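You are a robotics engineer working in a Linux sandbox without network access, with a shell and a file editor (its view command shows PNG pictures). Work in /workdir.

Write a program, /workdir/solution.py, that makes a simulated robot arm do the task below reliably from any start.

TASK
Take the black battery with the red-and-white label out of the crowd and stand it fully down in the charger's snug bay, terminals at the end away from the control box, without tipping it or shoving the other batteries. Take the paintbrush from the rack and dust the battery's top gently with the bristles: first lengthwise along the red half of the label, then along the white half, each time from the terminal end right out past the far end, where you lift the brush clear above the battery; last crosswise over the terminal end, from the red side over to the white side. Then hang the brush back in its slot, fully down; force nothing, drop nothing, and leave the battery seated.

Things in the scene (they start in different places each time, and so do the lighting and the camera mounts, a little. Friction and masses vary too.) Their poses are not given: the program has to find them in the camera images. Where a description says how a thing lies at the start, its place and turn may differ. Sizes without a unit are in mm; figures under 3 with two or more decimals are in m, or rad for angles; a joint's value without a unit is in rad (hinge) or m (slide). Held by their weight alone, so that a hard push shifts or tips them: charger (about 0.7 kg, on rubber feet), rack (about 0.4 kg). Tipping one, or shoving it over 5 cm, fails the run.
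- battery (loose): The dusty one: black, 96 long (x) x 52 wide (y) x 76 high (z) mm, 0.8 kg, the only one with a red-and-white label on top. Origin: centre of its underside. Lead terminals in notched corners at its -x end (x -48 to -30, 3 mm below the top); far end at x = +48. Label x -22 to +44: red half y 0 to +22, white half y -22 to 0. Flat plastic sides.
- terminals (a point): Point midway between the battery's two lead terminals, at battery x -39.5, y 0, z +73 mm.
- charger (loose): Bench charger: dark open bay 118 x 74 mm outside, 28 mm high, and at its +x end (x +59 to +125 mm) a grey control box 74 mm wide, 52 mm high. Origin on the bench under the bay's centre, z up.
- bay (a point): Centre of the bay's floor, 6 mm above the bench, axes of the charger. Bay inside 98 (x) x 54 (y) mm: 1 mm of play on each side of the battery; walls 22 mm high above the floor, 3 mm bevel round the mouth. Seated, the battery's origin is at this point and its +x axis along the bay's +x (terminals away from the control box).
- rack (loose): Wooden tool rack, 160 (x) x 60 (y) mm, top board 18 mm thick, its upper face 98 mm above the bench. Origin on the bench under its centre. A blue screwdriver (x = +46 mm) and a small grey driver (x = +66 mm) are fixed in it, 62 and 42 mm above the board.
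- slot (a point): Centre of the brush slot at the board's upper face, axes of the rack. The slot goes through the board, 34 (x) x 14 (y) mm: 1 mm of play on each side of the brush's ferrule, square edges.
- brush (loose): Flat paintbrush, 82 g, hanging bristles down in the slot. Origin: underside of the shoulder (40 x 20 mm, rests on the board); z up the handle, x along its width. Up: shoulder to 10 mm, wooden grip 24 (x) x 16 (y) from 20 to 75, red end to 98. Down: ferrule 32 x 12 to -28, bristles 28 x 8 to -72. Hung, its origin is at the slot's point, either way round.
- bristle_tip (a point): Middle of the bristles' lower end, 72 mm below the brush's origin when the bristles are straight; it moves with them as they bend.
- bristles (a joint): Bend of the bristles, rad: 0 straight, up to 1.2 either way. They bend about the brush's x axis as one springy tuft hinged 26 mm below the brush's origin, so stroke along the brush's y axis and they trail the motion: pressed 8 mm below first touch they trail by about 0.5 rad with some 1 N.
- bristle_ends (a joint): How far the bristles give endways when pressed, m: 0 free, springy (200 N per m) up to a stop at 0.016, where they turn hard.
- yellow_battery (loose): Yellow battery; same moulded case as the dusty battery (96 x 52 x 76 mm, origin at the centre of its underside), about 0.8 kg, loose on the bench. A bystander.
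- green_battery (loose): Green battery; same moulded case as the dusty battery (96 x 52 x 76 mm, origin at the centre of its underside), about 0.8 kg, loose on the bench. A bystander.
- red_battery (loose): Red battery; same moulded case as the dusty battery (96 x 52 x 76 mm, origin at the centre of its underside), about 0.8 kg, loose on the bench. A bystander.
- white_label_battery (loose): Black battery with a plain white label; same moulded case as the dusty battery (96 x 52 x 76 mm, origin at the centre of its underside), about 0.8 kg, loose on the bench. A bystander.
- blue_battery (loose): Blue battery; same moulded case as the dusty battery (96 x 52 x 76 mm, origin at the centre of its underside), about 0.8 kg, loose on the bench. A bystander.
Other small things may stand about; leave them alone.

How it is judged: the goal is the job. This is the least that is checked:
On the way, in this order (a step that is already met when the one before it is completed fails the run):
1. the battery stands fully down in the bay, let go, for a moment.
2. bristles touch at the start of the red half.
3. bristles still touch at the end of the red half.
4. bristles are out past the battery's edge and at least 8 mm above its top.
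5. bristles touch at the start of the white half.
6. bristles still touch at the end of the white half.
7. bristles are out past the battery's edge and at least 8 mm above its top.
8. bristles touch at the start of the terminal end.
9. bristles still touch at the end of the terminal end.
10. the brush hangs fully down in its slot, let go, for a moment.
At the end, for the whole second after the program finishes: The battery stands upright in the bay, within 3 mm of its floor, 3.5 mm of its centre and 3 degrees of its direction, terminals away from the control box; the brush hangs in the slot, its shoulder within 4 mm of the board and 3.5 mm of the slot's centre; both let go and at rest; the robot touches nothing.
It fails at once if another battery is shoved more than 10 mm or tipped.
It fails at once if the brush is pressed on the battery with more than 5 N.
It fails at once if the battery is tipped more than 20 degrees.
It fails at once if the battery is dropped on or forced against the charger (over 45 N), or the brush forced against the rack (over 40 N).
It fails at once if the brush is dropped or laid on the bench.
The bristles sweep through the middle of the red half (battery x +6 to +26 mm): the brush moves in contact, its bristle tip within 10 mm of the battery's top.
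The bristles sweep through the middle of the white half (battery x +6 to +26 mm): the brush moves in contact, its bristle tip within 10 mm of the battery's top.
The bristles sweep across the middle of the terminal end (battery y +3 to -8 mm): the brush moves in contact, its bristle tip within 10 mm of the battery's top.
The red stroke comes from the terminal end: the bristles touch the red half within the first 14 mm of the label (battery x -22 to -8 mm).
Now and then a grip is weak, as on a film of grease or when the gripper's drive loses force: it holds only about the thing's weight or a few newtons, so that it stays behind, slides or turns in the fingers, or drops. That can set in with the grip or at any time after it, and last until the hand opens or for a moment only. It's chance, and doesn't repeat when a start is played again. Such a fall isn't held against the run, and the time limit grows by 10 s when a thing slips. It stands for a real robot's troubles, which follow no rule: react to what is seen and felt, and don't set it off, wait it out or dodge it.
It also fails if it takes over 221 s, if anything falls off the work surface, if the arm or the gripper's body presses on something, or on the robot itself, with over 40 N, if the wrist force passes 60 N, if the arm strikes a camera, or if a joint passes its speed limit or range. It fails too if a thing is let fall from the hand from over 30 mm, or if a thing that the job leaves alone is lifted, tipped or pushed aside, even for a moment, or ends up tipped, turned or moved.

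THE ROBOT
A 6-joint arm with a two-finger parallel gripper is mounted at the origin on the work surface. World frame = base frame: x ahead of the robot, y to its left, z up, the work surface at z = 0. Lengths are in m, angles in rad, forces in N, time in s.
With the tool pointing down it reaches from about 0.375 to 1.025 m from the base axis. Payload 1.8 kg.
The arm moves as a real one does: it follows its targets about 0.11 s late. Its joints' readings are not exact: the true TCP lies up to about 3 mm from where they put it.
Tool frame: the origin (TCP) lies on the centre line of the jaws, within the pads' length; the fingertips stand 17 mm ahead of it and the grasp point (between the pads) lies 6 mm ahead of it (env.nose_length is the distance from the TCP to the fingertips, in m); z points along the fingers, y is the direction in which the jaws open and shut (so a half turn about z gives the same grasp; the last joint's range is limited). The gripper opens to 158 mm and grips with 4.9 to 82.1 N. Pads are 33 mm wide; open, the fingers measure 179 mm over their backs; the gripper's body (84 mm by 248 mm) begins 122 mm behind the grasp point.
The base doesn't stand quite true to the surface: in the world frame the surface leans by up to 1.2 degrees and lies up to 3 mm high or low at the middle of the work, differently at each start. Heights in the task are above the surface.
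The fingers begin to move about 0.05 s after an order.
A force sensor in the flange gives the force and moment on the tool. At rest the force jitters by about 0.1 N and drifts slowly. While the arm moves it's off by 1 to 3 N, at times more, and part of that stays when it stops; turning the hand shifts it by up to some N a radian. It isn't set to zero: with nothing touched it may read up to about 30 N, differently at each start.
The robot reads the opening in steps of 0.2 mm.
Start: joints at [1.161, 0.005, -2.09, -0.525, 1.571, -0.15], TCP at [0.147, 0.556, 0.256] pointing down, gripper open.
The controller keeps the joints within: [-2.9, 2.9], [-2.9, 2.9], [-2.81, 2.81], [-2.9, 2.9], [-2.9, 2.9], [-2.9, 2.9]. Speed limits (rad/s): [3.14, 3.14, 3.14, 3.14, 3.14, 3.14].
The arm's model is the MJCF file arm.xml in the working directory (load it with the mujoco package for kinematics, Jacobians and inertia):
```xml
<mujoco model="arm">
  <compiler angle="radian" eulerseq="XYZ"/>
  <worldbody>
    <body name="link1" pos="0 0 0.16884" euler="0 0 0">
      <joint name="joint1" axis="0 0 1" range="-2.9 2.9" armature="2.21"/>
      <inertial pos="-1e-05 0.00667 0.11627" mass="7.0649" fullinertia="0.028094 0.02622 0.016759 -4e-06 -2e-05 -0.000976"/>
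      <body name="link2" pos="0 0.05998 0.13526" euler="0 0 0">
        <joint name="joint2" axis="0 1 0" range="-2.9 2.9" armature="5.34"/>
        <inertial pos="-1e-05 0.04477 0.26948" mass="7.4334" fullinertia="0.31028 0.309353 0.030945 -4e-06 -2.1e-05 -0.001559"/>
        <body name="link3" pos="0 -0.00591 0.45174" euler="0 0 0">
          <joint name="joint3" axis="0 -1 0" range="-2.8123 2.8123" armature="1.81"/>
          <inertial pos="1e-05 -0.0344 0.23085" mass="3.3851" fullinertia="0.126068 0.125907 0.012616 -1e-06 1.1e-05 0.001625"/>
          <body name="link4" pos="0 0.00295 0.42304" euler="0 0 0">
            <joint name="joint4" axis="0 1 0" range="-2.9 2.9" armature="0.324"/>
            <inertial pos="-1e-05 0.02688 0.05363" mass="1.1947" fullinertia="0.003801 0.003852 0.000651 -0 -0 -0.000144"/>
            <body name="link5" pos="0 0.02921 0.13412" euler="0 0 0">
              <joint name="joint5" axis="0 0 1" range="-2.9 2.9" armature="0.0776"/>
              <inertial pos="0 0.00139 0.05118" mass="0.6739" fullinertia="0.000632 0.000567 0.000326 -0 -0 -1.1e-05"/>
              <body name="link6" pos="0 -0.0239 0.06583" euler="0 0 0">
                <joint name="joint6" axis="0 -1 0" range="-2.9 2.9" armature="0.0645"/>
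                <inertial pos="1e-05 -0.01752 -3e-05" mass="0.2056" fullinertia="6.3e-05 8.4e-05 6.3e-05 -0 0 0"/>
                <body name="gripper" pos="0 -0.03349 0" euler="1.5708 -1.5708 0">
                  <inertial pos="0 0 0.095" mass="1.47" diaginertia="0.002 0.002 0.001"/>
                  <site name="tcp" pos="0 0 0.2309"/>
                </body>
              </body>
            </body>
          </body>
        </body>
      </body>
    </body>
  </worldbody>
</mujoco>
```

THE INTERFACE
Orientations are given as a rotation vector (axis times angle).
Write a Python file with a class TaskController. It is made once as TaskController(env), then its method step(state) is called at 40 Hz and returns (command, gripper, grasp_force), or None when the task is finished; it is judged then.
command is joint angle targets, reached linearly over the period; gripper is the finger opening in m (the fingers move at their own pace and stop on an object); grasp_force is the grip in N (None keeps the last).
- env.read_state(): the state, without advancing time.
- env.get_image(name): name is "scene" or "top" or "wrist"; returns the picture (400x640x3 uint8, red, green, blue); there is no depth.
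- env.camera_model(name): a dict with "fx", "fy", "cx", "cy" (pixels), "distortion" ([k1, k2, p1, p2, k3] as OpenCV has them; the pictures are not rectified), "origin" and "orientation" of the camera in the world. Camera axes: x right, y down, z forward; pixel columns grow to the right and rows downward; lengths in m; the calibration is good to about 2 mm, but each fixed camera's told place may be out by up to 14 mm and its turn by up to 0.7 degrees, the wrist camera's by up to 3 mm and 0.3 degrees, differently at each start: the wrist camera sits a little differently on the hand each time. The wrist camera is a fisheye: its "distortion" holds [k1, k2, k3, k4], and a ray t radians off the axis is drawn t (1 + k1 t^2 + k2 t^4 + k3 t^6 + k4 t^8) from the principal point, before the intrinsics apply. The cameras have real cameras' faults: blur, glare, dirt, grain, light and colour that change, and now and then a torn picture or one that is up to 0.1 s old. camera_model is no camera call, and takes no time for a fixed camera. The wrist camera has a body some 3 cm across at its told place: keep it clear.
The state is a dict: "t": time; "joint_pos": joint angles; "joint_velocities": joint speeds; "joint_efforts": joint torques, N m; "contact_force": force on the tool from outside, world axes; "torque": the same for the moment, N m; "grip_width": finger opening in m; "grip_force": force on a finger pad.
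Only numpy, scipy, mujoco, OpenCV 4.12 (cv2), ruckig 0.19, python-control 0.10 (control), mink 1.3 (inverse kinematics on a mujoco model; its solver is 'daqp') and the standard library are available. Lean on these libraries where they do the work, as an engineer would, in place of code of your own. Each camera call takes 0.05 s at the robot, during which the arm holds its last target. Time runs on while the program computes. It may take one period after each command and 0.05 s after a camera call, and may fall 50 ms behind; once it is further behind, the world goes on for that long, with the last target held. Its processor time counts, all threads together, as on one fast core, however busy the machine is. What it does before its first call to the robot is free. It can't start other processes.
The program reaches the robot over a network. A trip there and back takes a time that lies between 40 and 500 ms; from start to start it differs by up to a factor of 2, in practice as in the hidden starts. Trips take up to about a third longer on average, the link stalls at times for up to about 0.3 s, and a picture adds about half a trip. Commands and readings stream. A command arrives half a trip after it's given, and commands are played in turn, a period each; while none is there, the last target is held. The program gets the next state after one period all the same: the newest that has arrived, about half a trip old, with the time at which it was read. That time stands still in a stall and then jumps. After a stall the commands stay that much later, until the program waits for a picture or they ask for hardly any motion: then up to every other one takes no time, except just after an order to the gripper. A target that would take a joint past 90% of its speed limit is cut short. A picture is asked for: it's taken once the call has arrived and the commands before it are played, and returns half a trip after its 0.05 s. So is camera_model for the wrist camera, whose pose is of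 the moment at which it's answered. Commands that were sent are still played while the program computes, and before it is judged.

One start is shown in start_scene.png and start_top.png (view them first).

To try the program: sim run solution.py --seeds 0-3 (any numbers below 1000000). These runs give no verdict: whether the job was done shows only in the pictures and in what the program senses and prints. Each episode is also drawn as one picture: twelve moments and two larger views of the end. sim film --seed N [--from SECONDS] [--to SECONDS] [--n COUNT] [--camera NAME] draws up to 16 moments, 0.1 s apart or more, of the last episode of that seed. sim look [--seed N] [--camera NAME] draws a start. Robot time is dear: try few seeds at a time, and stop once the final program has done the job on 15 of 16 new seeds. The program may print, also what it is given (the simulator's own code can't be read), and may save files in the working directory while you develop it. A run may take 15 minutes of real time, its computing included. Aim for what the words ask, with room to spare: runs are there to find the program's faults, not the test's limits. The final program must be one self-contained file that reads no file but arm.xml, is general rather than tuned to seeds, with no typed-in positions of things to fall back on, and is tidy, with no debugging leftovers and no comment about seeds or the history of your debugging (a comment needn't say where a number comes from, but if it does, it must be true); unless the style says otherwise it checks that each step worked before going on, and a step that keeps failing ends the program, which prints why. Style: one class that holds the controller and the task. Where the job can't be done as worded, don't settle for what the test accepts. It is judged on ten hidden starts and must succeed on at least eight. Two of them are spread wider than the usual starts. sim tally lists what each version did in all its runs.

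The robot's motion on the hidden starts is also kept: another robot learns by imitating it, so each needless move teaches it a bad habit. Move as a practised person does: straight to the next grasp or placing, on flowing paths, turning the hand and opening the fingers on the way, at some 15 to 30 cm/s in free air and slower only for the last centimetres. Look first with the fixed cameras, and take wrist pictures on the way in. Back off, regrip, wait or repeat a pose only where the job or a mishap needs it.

View /workdir/start_scene.png

View /workdir/start_top.png

```bash
cd /workdir; ls -la; sim --help; sim run --help; sim look --help; sim film --help; nproc; python --version
```

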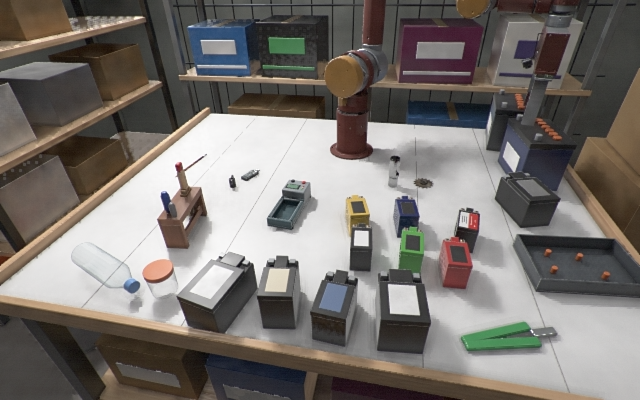

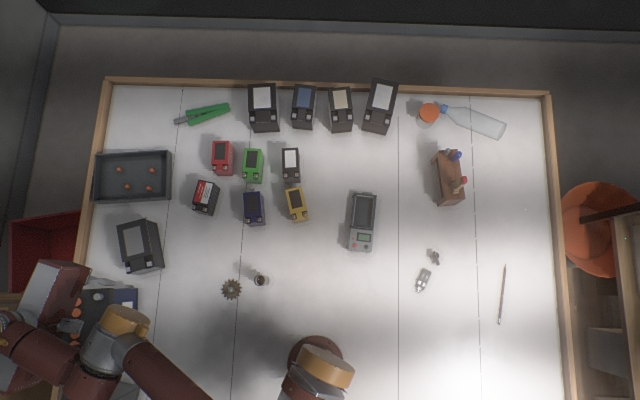

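```text
total 664
drwxr-xr-x  3 agent agent   4096 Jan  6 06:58 .
drwxr-xr-x 23 root  root    4096 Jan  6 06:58 ..
-rw-r--r--  1 agent agent   2087 Jan  1  1970 arm.xml
drwxr-xr-x  2 agent agent   4096 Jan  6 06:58 pics
-rw-r--r--  1 agent agent 359468 Jan  1  1970 start_scene.png
-rw-r--r--  1 agent agent 301785 Jan  1  1970 start_top.png
usage: sim [-h] {run,look,film,tally} ...

positional arguments:
  {run,look,film,tally}

options:
  -h, --help            show this help message and exit
usage: sim run [-h] [--seeds SEEDS] [--film] program

positional arguments:
  program

options:
  -h, --help     show this help message and exit
  --seeds SEEDS
  --film
usage: sim look [-h] [--seed SEED] [--camera CAMERA]

options:
  -h, --help       show this help message and exit
  --seed SEED
  --camera CAMERA
usage: sim film [-h] [--seed SEED] [--from START] [--to STOP] [--n N]
                [--camera CAMERA]

options:
  -h, --help       show this help message and exit
  --seed SEED
  --from START
  --to STOP
  --n N
  --camera CAMERA
4
Python 3.13.15
```

```bash
cd /workdir; for s in 0 1 2 3; do sim look --seed $s; done; sim look --seed 0 --camera wrist; ls pics; sim tally
```

```text
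picture: /workdir/pics/look_1.png
picture: /workdir/pics/look_2.png
picture: /workdir/pics/look_3.png
picture: /workdir/pics/look_4.png
picture: /workdir/pics/look_5.png
look_1.png
look_2.png
look_3.png
look_4.png
look_5.png
no runs yet
```

```bash
cd /workdir; python -c "
import cv2
for i in range(1,6): print(cv2.imread(f'pics/look_{i}.png').shape)"
```

View /workdir/pics/look_1.png

View /workdir/pics/look_5.png

```text
(400, 640, 3)
(400, 640, 3)
(400, 640, 3)
(400, 640, 3)
(400, 640, 3)
```

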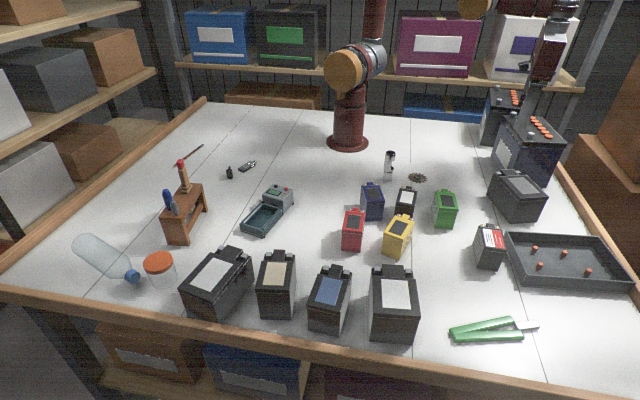

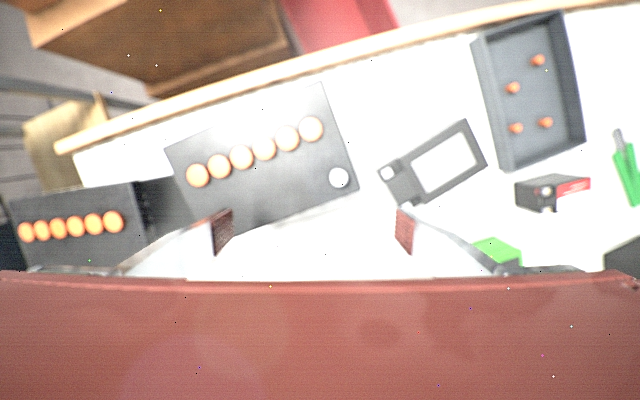

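```bash
cd /workdir; for s in 0 1 2 3 4 5 6 7 8 9 10 11; do sim look --seed $s --camera top; done >/dev/null; ls pics; python -c "
import cv2,numpy as np
ims=[cv2.imread(f'pics/look_{i}.png')[60:340,60:580] for i in range(6,18)]
cv2.imwrite('m.png',np.vstack([np.hstack(ims[i*3:i*3+3]) for i in range(4)]))"
```

View /workdir/m.png

```text
look_1.png
look_10.png
look_11.png
look_12.png
look_13.png
look_14.png
look_15.png
look_16.png
look_17.png
look_2.png
look_3.png
look_4.png
look_5.png
look_6.png
look_7.png
look_8.png
look_9.png
```

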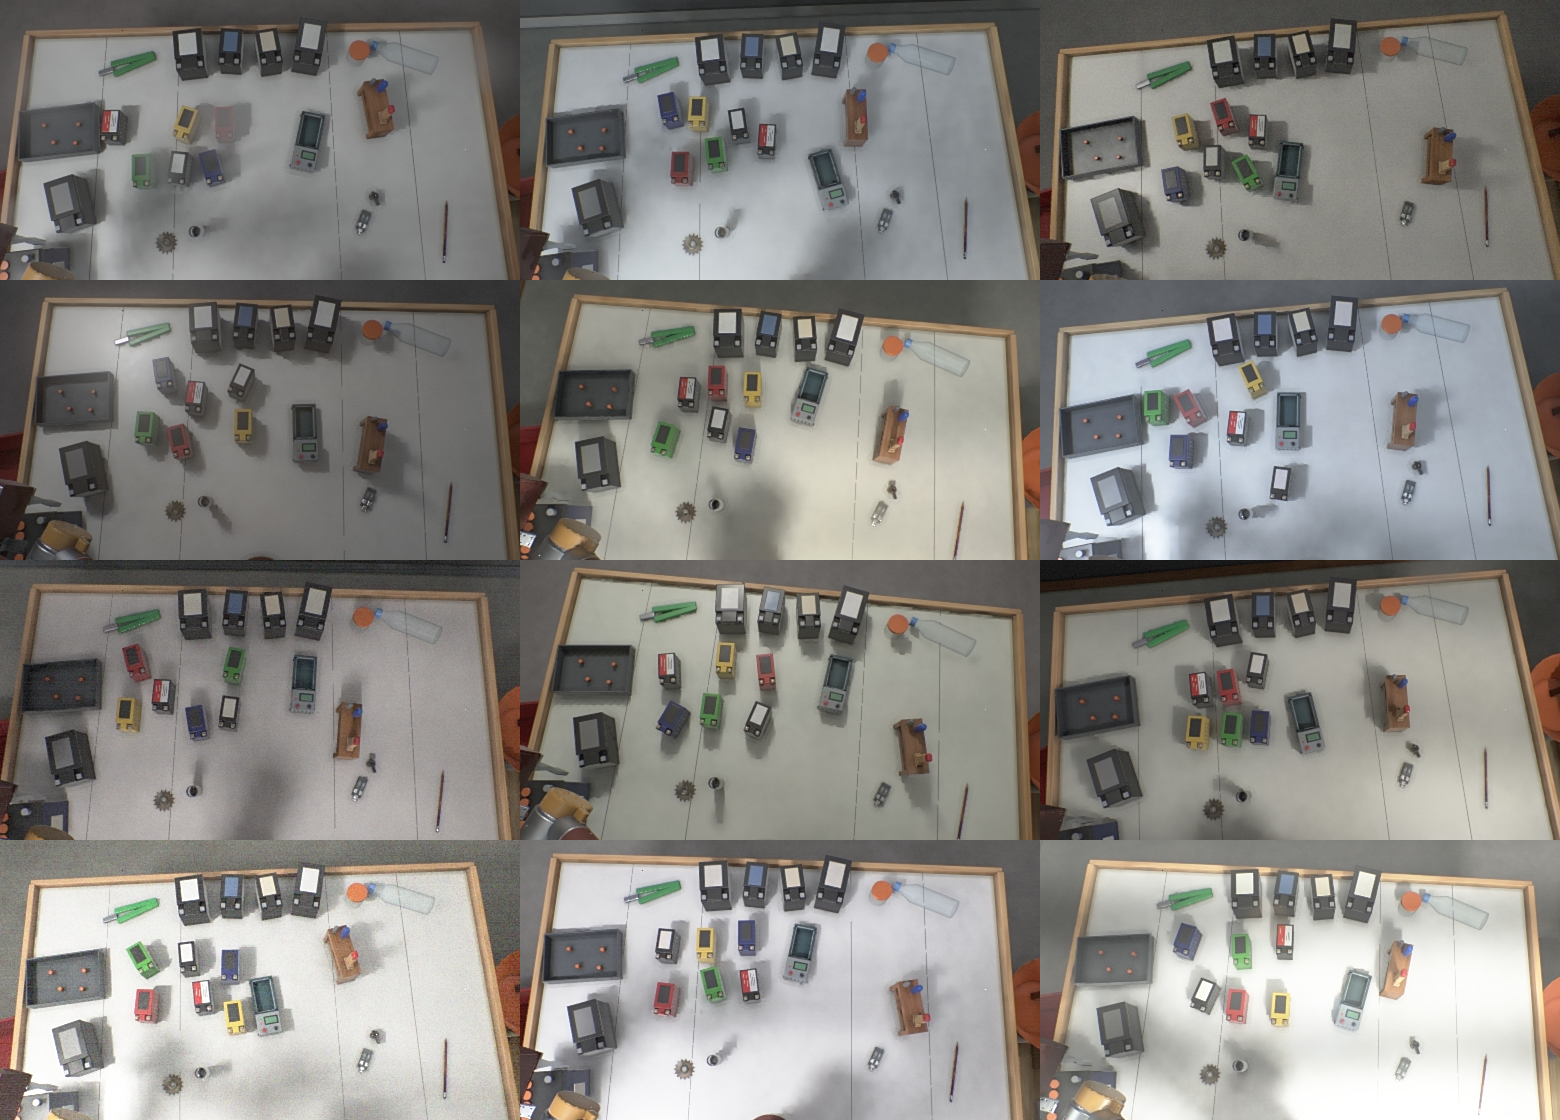

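```bash
mkdir -p /workdir/dev /workdir/data; cd /workdir; cat > dev/probe0.py <<'E'
import numpy as np, cv2, pickle, time, os
class TaskController:
    def __init__(s, env):
        s.env=env; s.n=0
    def step(s, st):
        env=s.env
        d={'st':st}
        for n in ['top','scene','wrist']:
            d[n]=(env.get_image(n), env.camera_model(n)); print(n, d[n][1], env.read_state()['t'])
        d['top2']=env.get_image('top'); d['scene2']=env.get_image('scene')
        print(st, env.nose_length, [a for a in dir(env) if a[0]!='_'])
        k=len(os.listdir('/workdir/data'))
        pickle.dump(d,open(f'/workdir/data/p0_{time.time():.3f}.pkl','wb'))
        return None
E
sim run dev/probe0.py --seeds 0-1; ls data pics; sim tally
```

```text
seed 0: ran (3.49 s)
  peaks (forces smoothed over 0.04 s; joint_speed as a share of its limit): {'wrist_N': 0.32, 'joint_speed': 0.0}
  printed:
    top {'fx': 392.7, 'fy': 392.06, 'cx': 324.58, 'cy': 202.39, 'distortion': array([-5.397e-02,  6.045e-02, -7.000e-05,  4.300e-04, -1.970e-02]), 'origin': array([ 0.25577441, -0.04111901,  1.22366456]), 'orientation': array([-2.06857249,  2.13495061, -0.21795162])} 0.2833
    scene {'fx': 361.84166666666664, 'fy': 361.3666666666667, 'cx': 319.43333333333334, 'cy': 198.23333333333332, 'distortion': array([-0.05131,  0.06301, -0.00028,  0.00131, -0.0217 ]), 'origin': array([1.3010881 , 0.12569039, 0.68977779]), 'orientation': array([-1.49851959, -1.83505976,  0.91125441])} 0.6667
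    wrist {'fx': 237.05, 'fy': 237.6, 'cx': 319.5, 'cy': 199.5, 'distortion': array([0.3497, 0.0012, 0.    , 0.    ]), 'origin': array([0.1723151 , 0.61939821, 0.46272298]), 'orientation': array([ 2.91190023, -0.37888198, -0.04259728])} 1.2917
    {'t': 0.0, 'joint_pos': array([ 1.16157503,  0.0105839 , -2.09078287, -0.51841391,  1.57092294,
           -0.15050711]), 'joint_velocities': array([-0.00159696, -0.00079013, -0.00588877,  0.00088681, -0.00837881,
            0.00044537]), 'joint_efforts': array([-8.17162165e-04, -2.53462750e+01,  3.14586866e+01, -5.46374368e+00,
           -1.11915495e-02,  5.74231634e-03]), 'contact_force': array([  5.84015833,  11.22118947, -18.79526242]), 'torque': array([ 0.29625643, -0.3598249 , -0.12172366]), 'grip_force': 0.0, 'grip_width': 0.157976} 0.017 ['PlanningError', 'camera_model', 'get_image', 'nose_length', 'read_state']
seed 1: ran (2.78 s)
  peaks (forces smoothed over 0.04 s; joint_speed as a share of its limit): {'wrist_N': 0.29, 'joint_speed': 0.0}
  printed:
    top {'fx': 392.7, 'fy': 392.06, 'cx': 324.58, 'cy': 202.39, 'distortion': array([-5.397e-02,  6.045e-02, -7.000e-05,  4.300e-04, -1.970e-02]), 'origin': array([ 0.24757954, -0.01286554,  1.24056887]), 'orientation': array([-2.06510651,  2.15016358, -0.21206501])} 0.2
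    scene {'fx': 361.84166666666664, 'fy': 361.3666666666667, 'cx': 319.43333333333334, 'cy': 198.23333333333332, 'distortion': array([-0.05131,  0.06301, -0.00028,  0.00131, -0.0217 ]), 'origin': array([1.31799803, 0.11272162, 0.62741987]), 'orientation': array([-1.50875426, -1.77784568,  0.93682026])} 0.475
    wrist {'fx': 237.05, 'fy': 237.6, 'cx': 319.5, 'cy': 199.5, 'distortion': array([0.3497, 0.0012, 0.    , 0.    ]), 'origin': array([0.17216129, 0.61932594, 0.46259442]), 'orientation': array([ 2.9117498 , -0.37859408, -0.04279676])} 0.875
    {'t': 0.0, 'joint_pos': array([ 1.16176959,  0.01048747, -2.09055702, -0.51835728,  1.57106004,
           -0.15050162]), 'joint_velocities': array([-0.00334932,  0.00045108, -0.00058286,  0.0001879 , -0.00195121,
            0.00276919]), 'joint_efforts': array([-4.55610204e-01, -2.47453620e+01,  3.08440991e+01, -5.49116758e+00,
           -1.60225000e-02,  1.32392937e-02]), 'contact_force': array([  1.67002775, -10.70005044,  -4.84668175]), 'torque': array([-0.11562774,  0.04033924, -0.11400946]), 'grip_force': 0.0, 'grip_width': 0.157976} 0.017 ['PlanningError', 'camera_model', 'get_image', 'nose_length', 'read_state']
2 run
data:
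p0_1799218787.011.pkl
p0_1799218787.484.pkl

pics:
look_1.png
look_10.png
look_11.png
look_12.png
look_13.png
look_14.png
look_15.png
look_16.png
look_17.png
look_2.png
look_3.png
look_4.png
look_5.png
look_6.png
look_7.png
look_8.png
look_9.png
version 1, dev/probe0.py: 2 runs, on seeds 0-1; peak wrist force 0 N, highest fall 0 mm, largest shift of a thing to be left alone 0 mm
The program as it stands hasn't run.
```

```bash
cd /workdir; mv data/p0_1799218787.011.pkl data/f0.pkl; mv data/p0_1799218787.484.pkl data/f1.pkl
cat > dev/base.py <<'E'
import numpy as np, cv2, pickle, mujoco
from scipy.spatial.transform import Rotation as Rot
M=mujoco.MjModel.from_xml_path('/workdir/arm.xml'); D=mujoco.MjData(M)
def fk(q):
    D.qpos[:]=q; mujoco.mj_kinematics(M,D); return D.site_xpos[0].copy(), D.site_xmat[0].reshape(3,3).copy()
def proj(c,P):
    R=Rot.from_rotvec(c['orientation']).as_matrix(); X=(P-c['origin'])@R
    x=X[...,0]/X[...,2]; y=X[...,1]/X[...,2]; r2=x*x+y*y; d=c['distortion']
    if len(d)==4:
        r=np.sqrt(r2)+1e-12; t=np.arctan2(r*abs(X[...,2]),X[...,2]); t2=t*t; s=t*(1+t2*(d[0]+t2*(d[1]+t2*(d[2]+t2*d[3]))))/r; x,y=x*s,y*s
    else:
        s=1+r2*(d[0]+r2*(d[1]+r2*d[4])); x,y=x*s+2*d[2]*x*y+d[3]*(r2+2*x*x), y*s+d[2]*(r2+2*y*y)+2*d[3]*x*y
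    return np.stack([c['fx']*x+c['cx'],c['fy']*y+c['cy']],-1)
def ortho(im,c,z,xr=(.3,.95),yr=(-.55,.55),res=.001):
    X,Y=np.meshgrid(np.arange(xr[1],xr[0],-res),np.arange(yr[1],yr[0],-res),indexing='ij')
    uv=proj(c,np.stack([X,Y,X*0+z],-1)).astype('f4'); return cv2.remap(im,uv[...,0],uv[...,1],cv2.INTER_CUBIC)
def save(n,im): cv2.imwrite(n,np.ascontiguousarray(im[...,::-1]))
E
cat > dev/a.py <<'E'
from base import *
o=[]
for s in (0,1):
    d=pickle.load(open(f'/workdir/data/f{s}.pkl','rb'))
    o.append(ortho(*d['top'],.076))
    p,R=fk(d['st']['joint_pos']); c=d['wrist'][1]
    print(p,R,R.T@(c['origin']-p),R.T@Rot.from_rotvec(c['orientation']).as_matrix(),Rot.from_matrix(R.T@Rot.from_rotvec(c['orientation']).as_matrix()).as_rotvec())
save('/workdir/m.png',np.vstack(o))
E
python dev/a.py
```

View /workdir/m.png

```text
[0.14599751 0.55381351 0.25121662] [[ 0.25563091  0.96676165 -0.00497461]
 [ 0.96670345 -0.25567112 -0.01080391]
 [-0.01171667 -0.00204716 -0.99992926]] [ 0.06754272  0.00811178 -0.21220079] [[-2.93321077e-04 -9.80980744e-01 -1.94104851e-01]
 [ 9.99999910e-01 -2.28077100e-04 -3.58475362e-04]
 [ 3.07386556e-04 -1.94104939e-01  9.80980723e-01]] [-0.15312192 -0.1536481   1.56561087]
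[0.14610068 0.55367521 0.25104636] [[ 0.25581232  0.96671376 -0.00495662]
 [ 0.96665199 -0.25585289 -0.01110119]
 [-0.01199984 -0.0019515  -0.99992609]] [ 0.06769716  0.00811334 -0.21252051] [[-2.73169258e-04 -9.81074297e-01 -1.93631476e-01]
 [ 9.99999925e-01 -2.15161096e-04 -3.20610150e-04]
 [ 2.72880417e-04 -1.93631549e-01  9.81074283e-01]] [-0.15277151 -0.15324048  1.56562114]
```

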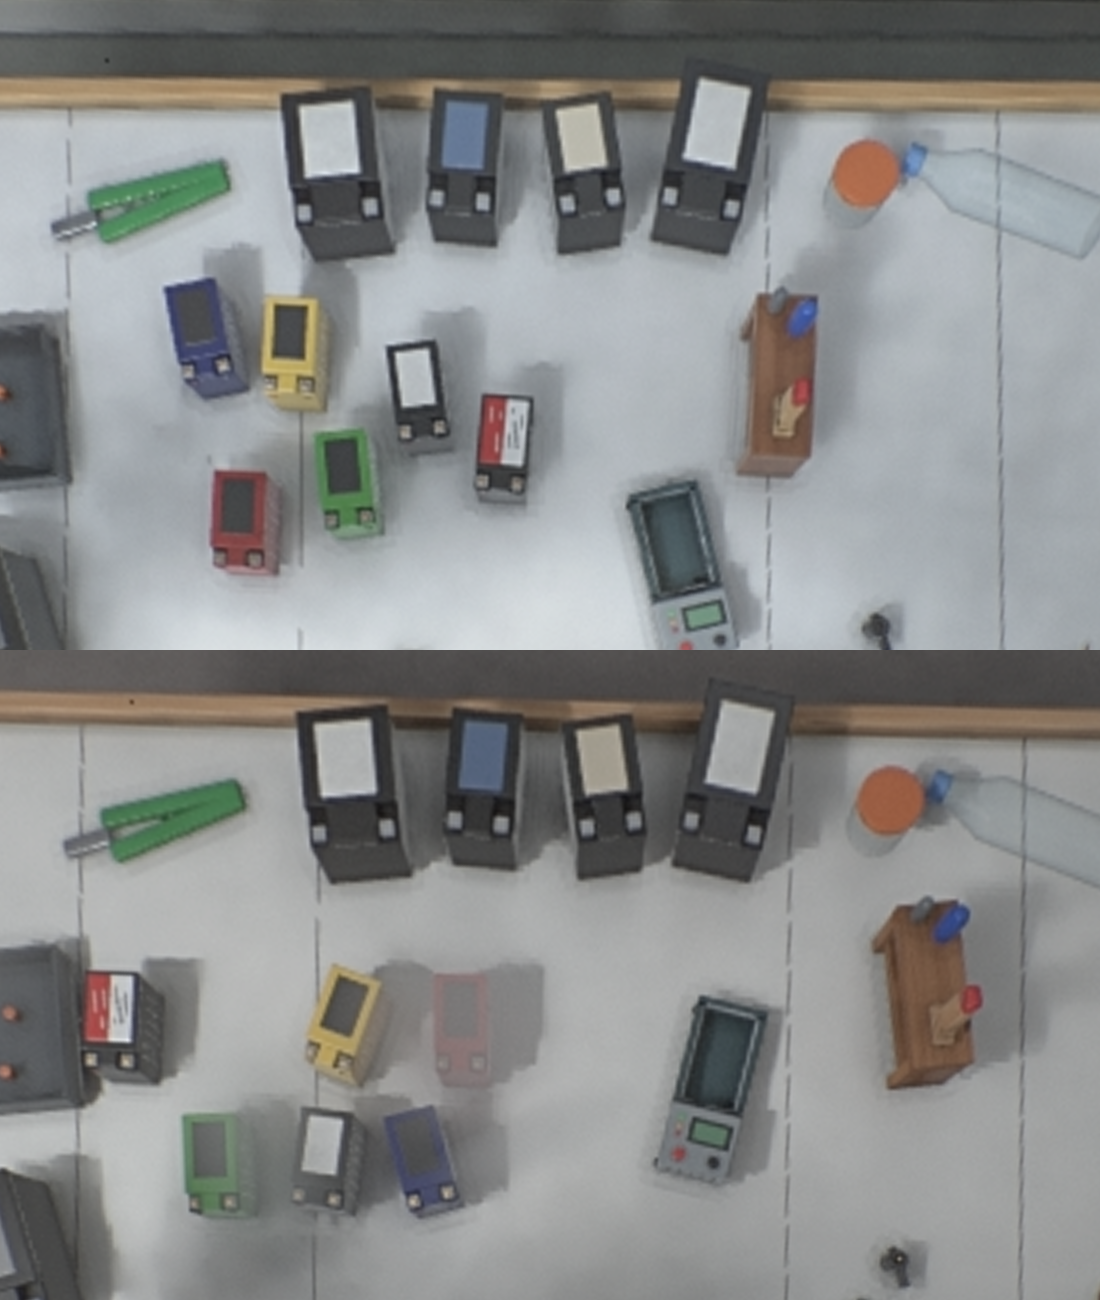

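```bash
cd /workdir; mv data/f0.pkl data/t.pkl; mv data/f1.pkl data/f0.pkl; mv data/t.pkl data/f1.pkl
cat > dev/probe1.py <<'E'
import numpy as np, cv2, pickle, time, mujoco
from scipy.spatial.transform import Rotation as Rot
M=mujoco.MjModel.from_xml_path('arm.xml'); D=mujoco.MjData(M)
def fk(q):
    D.qpos[:]=q; mujoco.mj_kinematics(M,D); mujoco.mj_comPos(M,D); return D.site_xpos[0].copy(), D.site_xmat[0].reshape(3,3).copy()
def ik(q,p,yaw):
    Rt=Rot.from_euler('z',yaw).as_matrix()@np.diag([1,-1,-1.]); q=q.copy(); J=np.zeros((6,6))
    for i in range(4):
        a,R=fk(q); mujoco.mj_jacSite(M,D,J[:3],J[3:],0)
        q+=np.linalg.solve(J,np.r_[p-a,Rot.from_matrix(Rt@R.T).as_rotvec()])
    return q
class TaskController:
    def __init__(s, env):
        s.env=env; s.g=None; s.log=[]; s.pics=[]; s.w=.158; s.f=30
    def step(s, st):
        s.st=st
        if s.g is None:
            s.q=st['joint_pos'].copy(); p,R=fk(s.q); s.x=np.r_[p,np.arctan2(R[1,0],R[0,0])]; s.g=s.run()
        try: next(s.g)
        except StopIteration:
            pickle.dump((s.log,s.pics),open('/workdir/data/probe1.pkl','wb')); return None
        s.q=ik(s.q,s.x[:3],s.x[3]); s.log.append((st,s.x.copy(),s.w,s.f))
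        return s.q,s.w,s.f
    def go(s,x,T=None):
        a=s.x.copy(); d=np.array(x)-a
        T=T or max(.5,np.linalg.norm(d[:3])/.2,abs(d[3])/.9); n=int(T*40)
        for i in range(1,n+1):
            u=i/n; s.x=a+d*u**3*(10-15*u+6*u*u); yield
    def wait(s,T):
        for i in range(int(T*40)): yield
    def pic(s):
        yield from s.wait(.25)
        im=s.env.get_image('wrist'); st=s.env.read_state(); c=s.env.camera_model('wrist'); s.pics.append((im,c,s.env.read_state(),s.x.copy(),st))
    def run(s):
        B=(.502,.045); 
        for x in [(.48,.045,.2,0),(.502,.045,.11,0),(.502,.045,.11,1.57),(.45,-.04,.11,1.57),(.42,-.125,.11,1.57),(.42,-.125,.075,.2),(.38,-.125,.2,.2),(.42,-.125,.12,-1.57),(.45,-.2,.23,0),(.53,-.235,.23,0),(.53,-.235,.23,-1.57),(.55,-.15,.23,-1.57),(.55,-.32,.23,1.57)]:
            if x[:3]==(.45,-.2,.23): yield from s.go((.42,-.125,.23,-1))
            yield from s.go(x); yield from s.pic()
        s.w=.1
        yield from s.go((.502,.045,.23,-.05)); yield from s.go((.502,.045,.12,-.05)); yield from s.pic()
        s.w=0.0; yield from s.wait(1.5); yield from s.pic()
E
sim run dev/probe1.py --seeds 1
cat > dev/a.py <<'E'
from base import *
log,pics=pickle.load(open('/workdir/data/probe1.pkl','rb'))
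for im,c,st,x,st0 in pics:
    p,R=fk(st['joint_pos'])
    print(x,(p-x[:3])*1e3,R.T@(c['origin']-p)*1e3,Rot.from_matrix(R.T@Rot.from_rotvec(c['orientation']).as_matrix()).as_rotvec(),st['contact_force'].round(2),st['t'],st0['t'])
ims=[p[0][:300] for p in pics]
save('/workdir/m.png',np.vstack([np.hstack(ims[i*3:i*3+3]) for i in range(5)]))
E
python dev/a.py
```

View /workdir/m.png

```text
seed 1: ran (33.52 s)
  peaks (forces smoothed over 0.04 s; joint_speed as a share of its limit): {'wrist_N': 4.12, 'joint_speed': 0.72}
seed 1 drawn, picture: /workdir/pics/film_3_1.png
1 run
[0.48  0.045 0.2   0.   ] [-0.04962133  0.21977145 -0.00186238] [  67.47255723    8.0264403  -212.08026498] [-0.15312996 -0.15387894  1.56548433] [ -6.81 -10.18  -5.07] 3.65 3.5
[0.502 0.045 0.11  0.   ] [ 0.53015627 -1.55770157 -0.50696079] [  67.47393562    8.02842558 -212.08026212] [-0.15313286 -0.15387453  1.56548734] [ -6.33 -10.15  -4.88] 4.825 4.6833
[0.502 0.045 0.11  1.57 ] [0.17875015 0.09102352 0.1206612 ] [  67.47286417    8.02640514 -212.08000785] [-0.15312951 -0.15387687  1.56548982] [ 3.36 -9.7  -4.86] 7.2083 7.075
[ 0.45 -0.04  0.11  1.57] [0.18702763 0.41014998 0.50326921] [  67.472941      8.02690942 -212.07928905] [-0.15312572 -0.15387823  1.56548642] [ 3.22 -9.47 -4.81] 8.3917 8.25
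[ 0.42  -0.125  0.11   1.57 ] [-0.02865921 -0.18348625 -0.03906989] [  67.47756545    8.02996821 -212.07710747] [-0.15311441 -0.15386376  1.56547912] [ 3.33 -9.35 -4.9 ] 9.5667 9.425
[ 0.42  -0.125  0.075  0.2  ] [ 0.02628715 -0.2299945   0.10615915] [  67.47494456    8.02935896 -212.091317  ] [-0.1531241  -0.15385082  1.56548828] [ -5.02 -11.45  -4.79] 11.7417 11.5833
[ 0.38  -0.125  0.2    0.2  ] [-0.44760545  0.35605959 -1.02465158] [  67.47417743    8.02771005 -212.08067326] [-0.15312995 -0.15387704  1.5654857 ] [ -5.54 -11.36  -4.98] 13.0583 12.9167
[ 0.42  -0.125  0.12  -1.57 ] [ 0.12560508 -0.03596765  0.14491828] [  67.48381853    8.0252043  -212.08931342] [-0.15312131 -0.15388224  1.56549997] [-7.79 -0.85 -5.08] 15.6833 15.5333
[ 0.45 -0.2   0.23  0.  ] [-0.23400239  0.34497441 -0.22995679] [  67.47369539    8.02670699 -212.08098116] [-0.15312946 -0.15387528  1.56548616] [ -6.57 -10.08  -4.7 ] 18.075 17.9333
[ 0.53  -0.235  0.23   0.   ] [-0.23556398 -0.0290248  -1.40332313] [  67.45203232    8.05046859 -212.05116692] [-0.1531509  -0.15394292  1.56551822] [ -6.5  -10.91  -4.64] 19.25 19.1
[ 0.53  -0.235  0.23  -1.57 ] [0.20041451 0.0485429  0.10750855] [  67.48095971    8.02396017 -212.11320348] [-0.15303178 -0.15388881  1.56548902] [-7.49 -0.65 -4.91] 21.6417 21.4917
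[ 0.55 -0.15  0.23 -1.57] [0.06502964 0.18282572 0.51322829] [  67.47161457    8.02766898 -212.08218384] [-0.15312931 -0.15387752  1.56548194] [-7.66 -0.56 -4.75] 22.8 22.65
[ 0.55 -0.32  0.23  1.57] [-0.11564037 -0.13882206 -0.03326255] [  67.47400638    8.02589153 -212.08100387] [-0.15313967 -0.15389745  1.56548279] [ 3.4  -9.33 -4.96] 26.95 26.7917
[ 0.502  0.045  0.12  -0.05 ] [ 0.44332796 -0.20338364  0.89569826] [  67.47350855    8.02729644 -212.08187459] [-0.15313    -0.15387275  1.56548669] [ -6.82 -10.16  -5.07] 29.9917 29.85
[ 0.502  0.045  0.12  -0.05 ] [-0.01109269  0.07405767 -0.00656374] [  67.47369332    8.02671852 -212.08345805] [-0.15312742 -0.15387076  1.5654843 ] [ -7.12 -10.55  -4.85] 32.1583 32.0167
```

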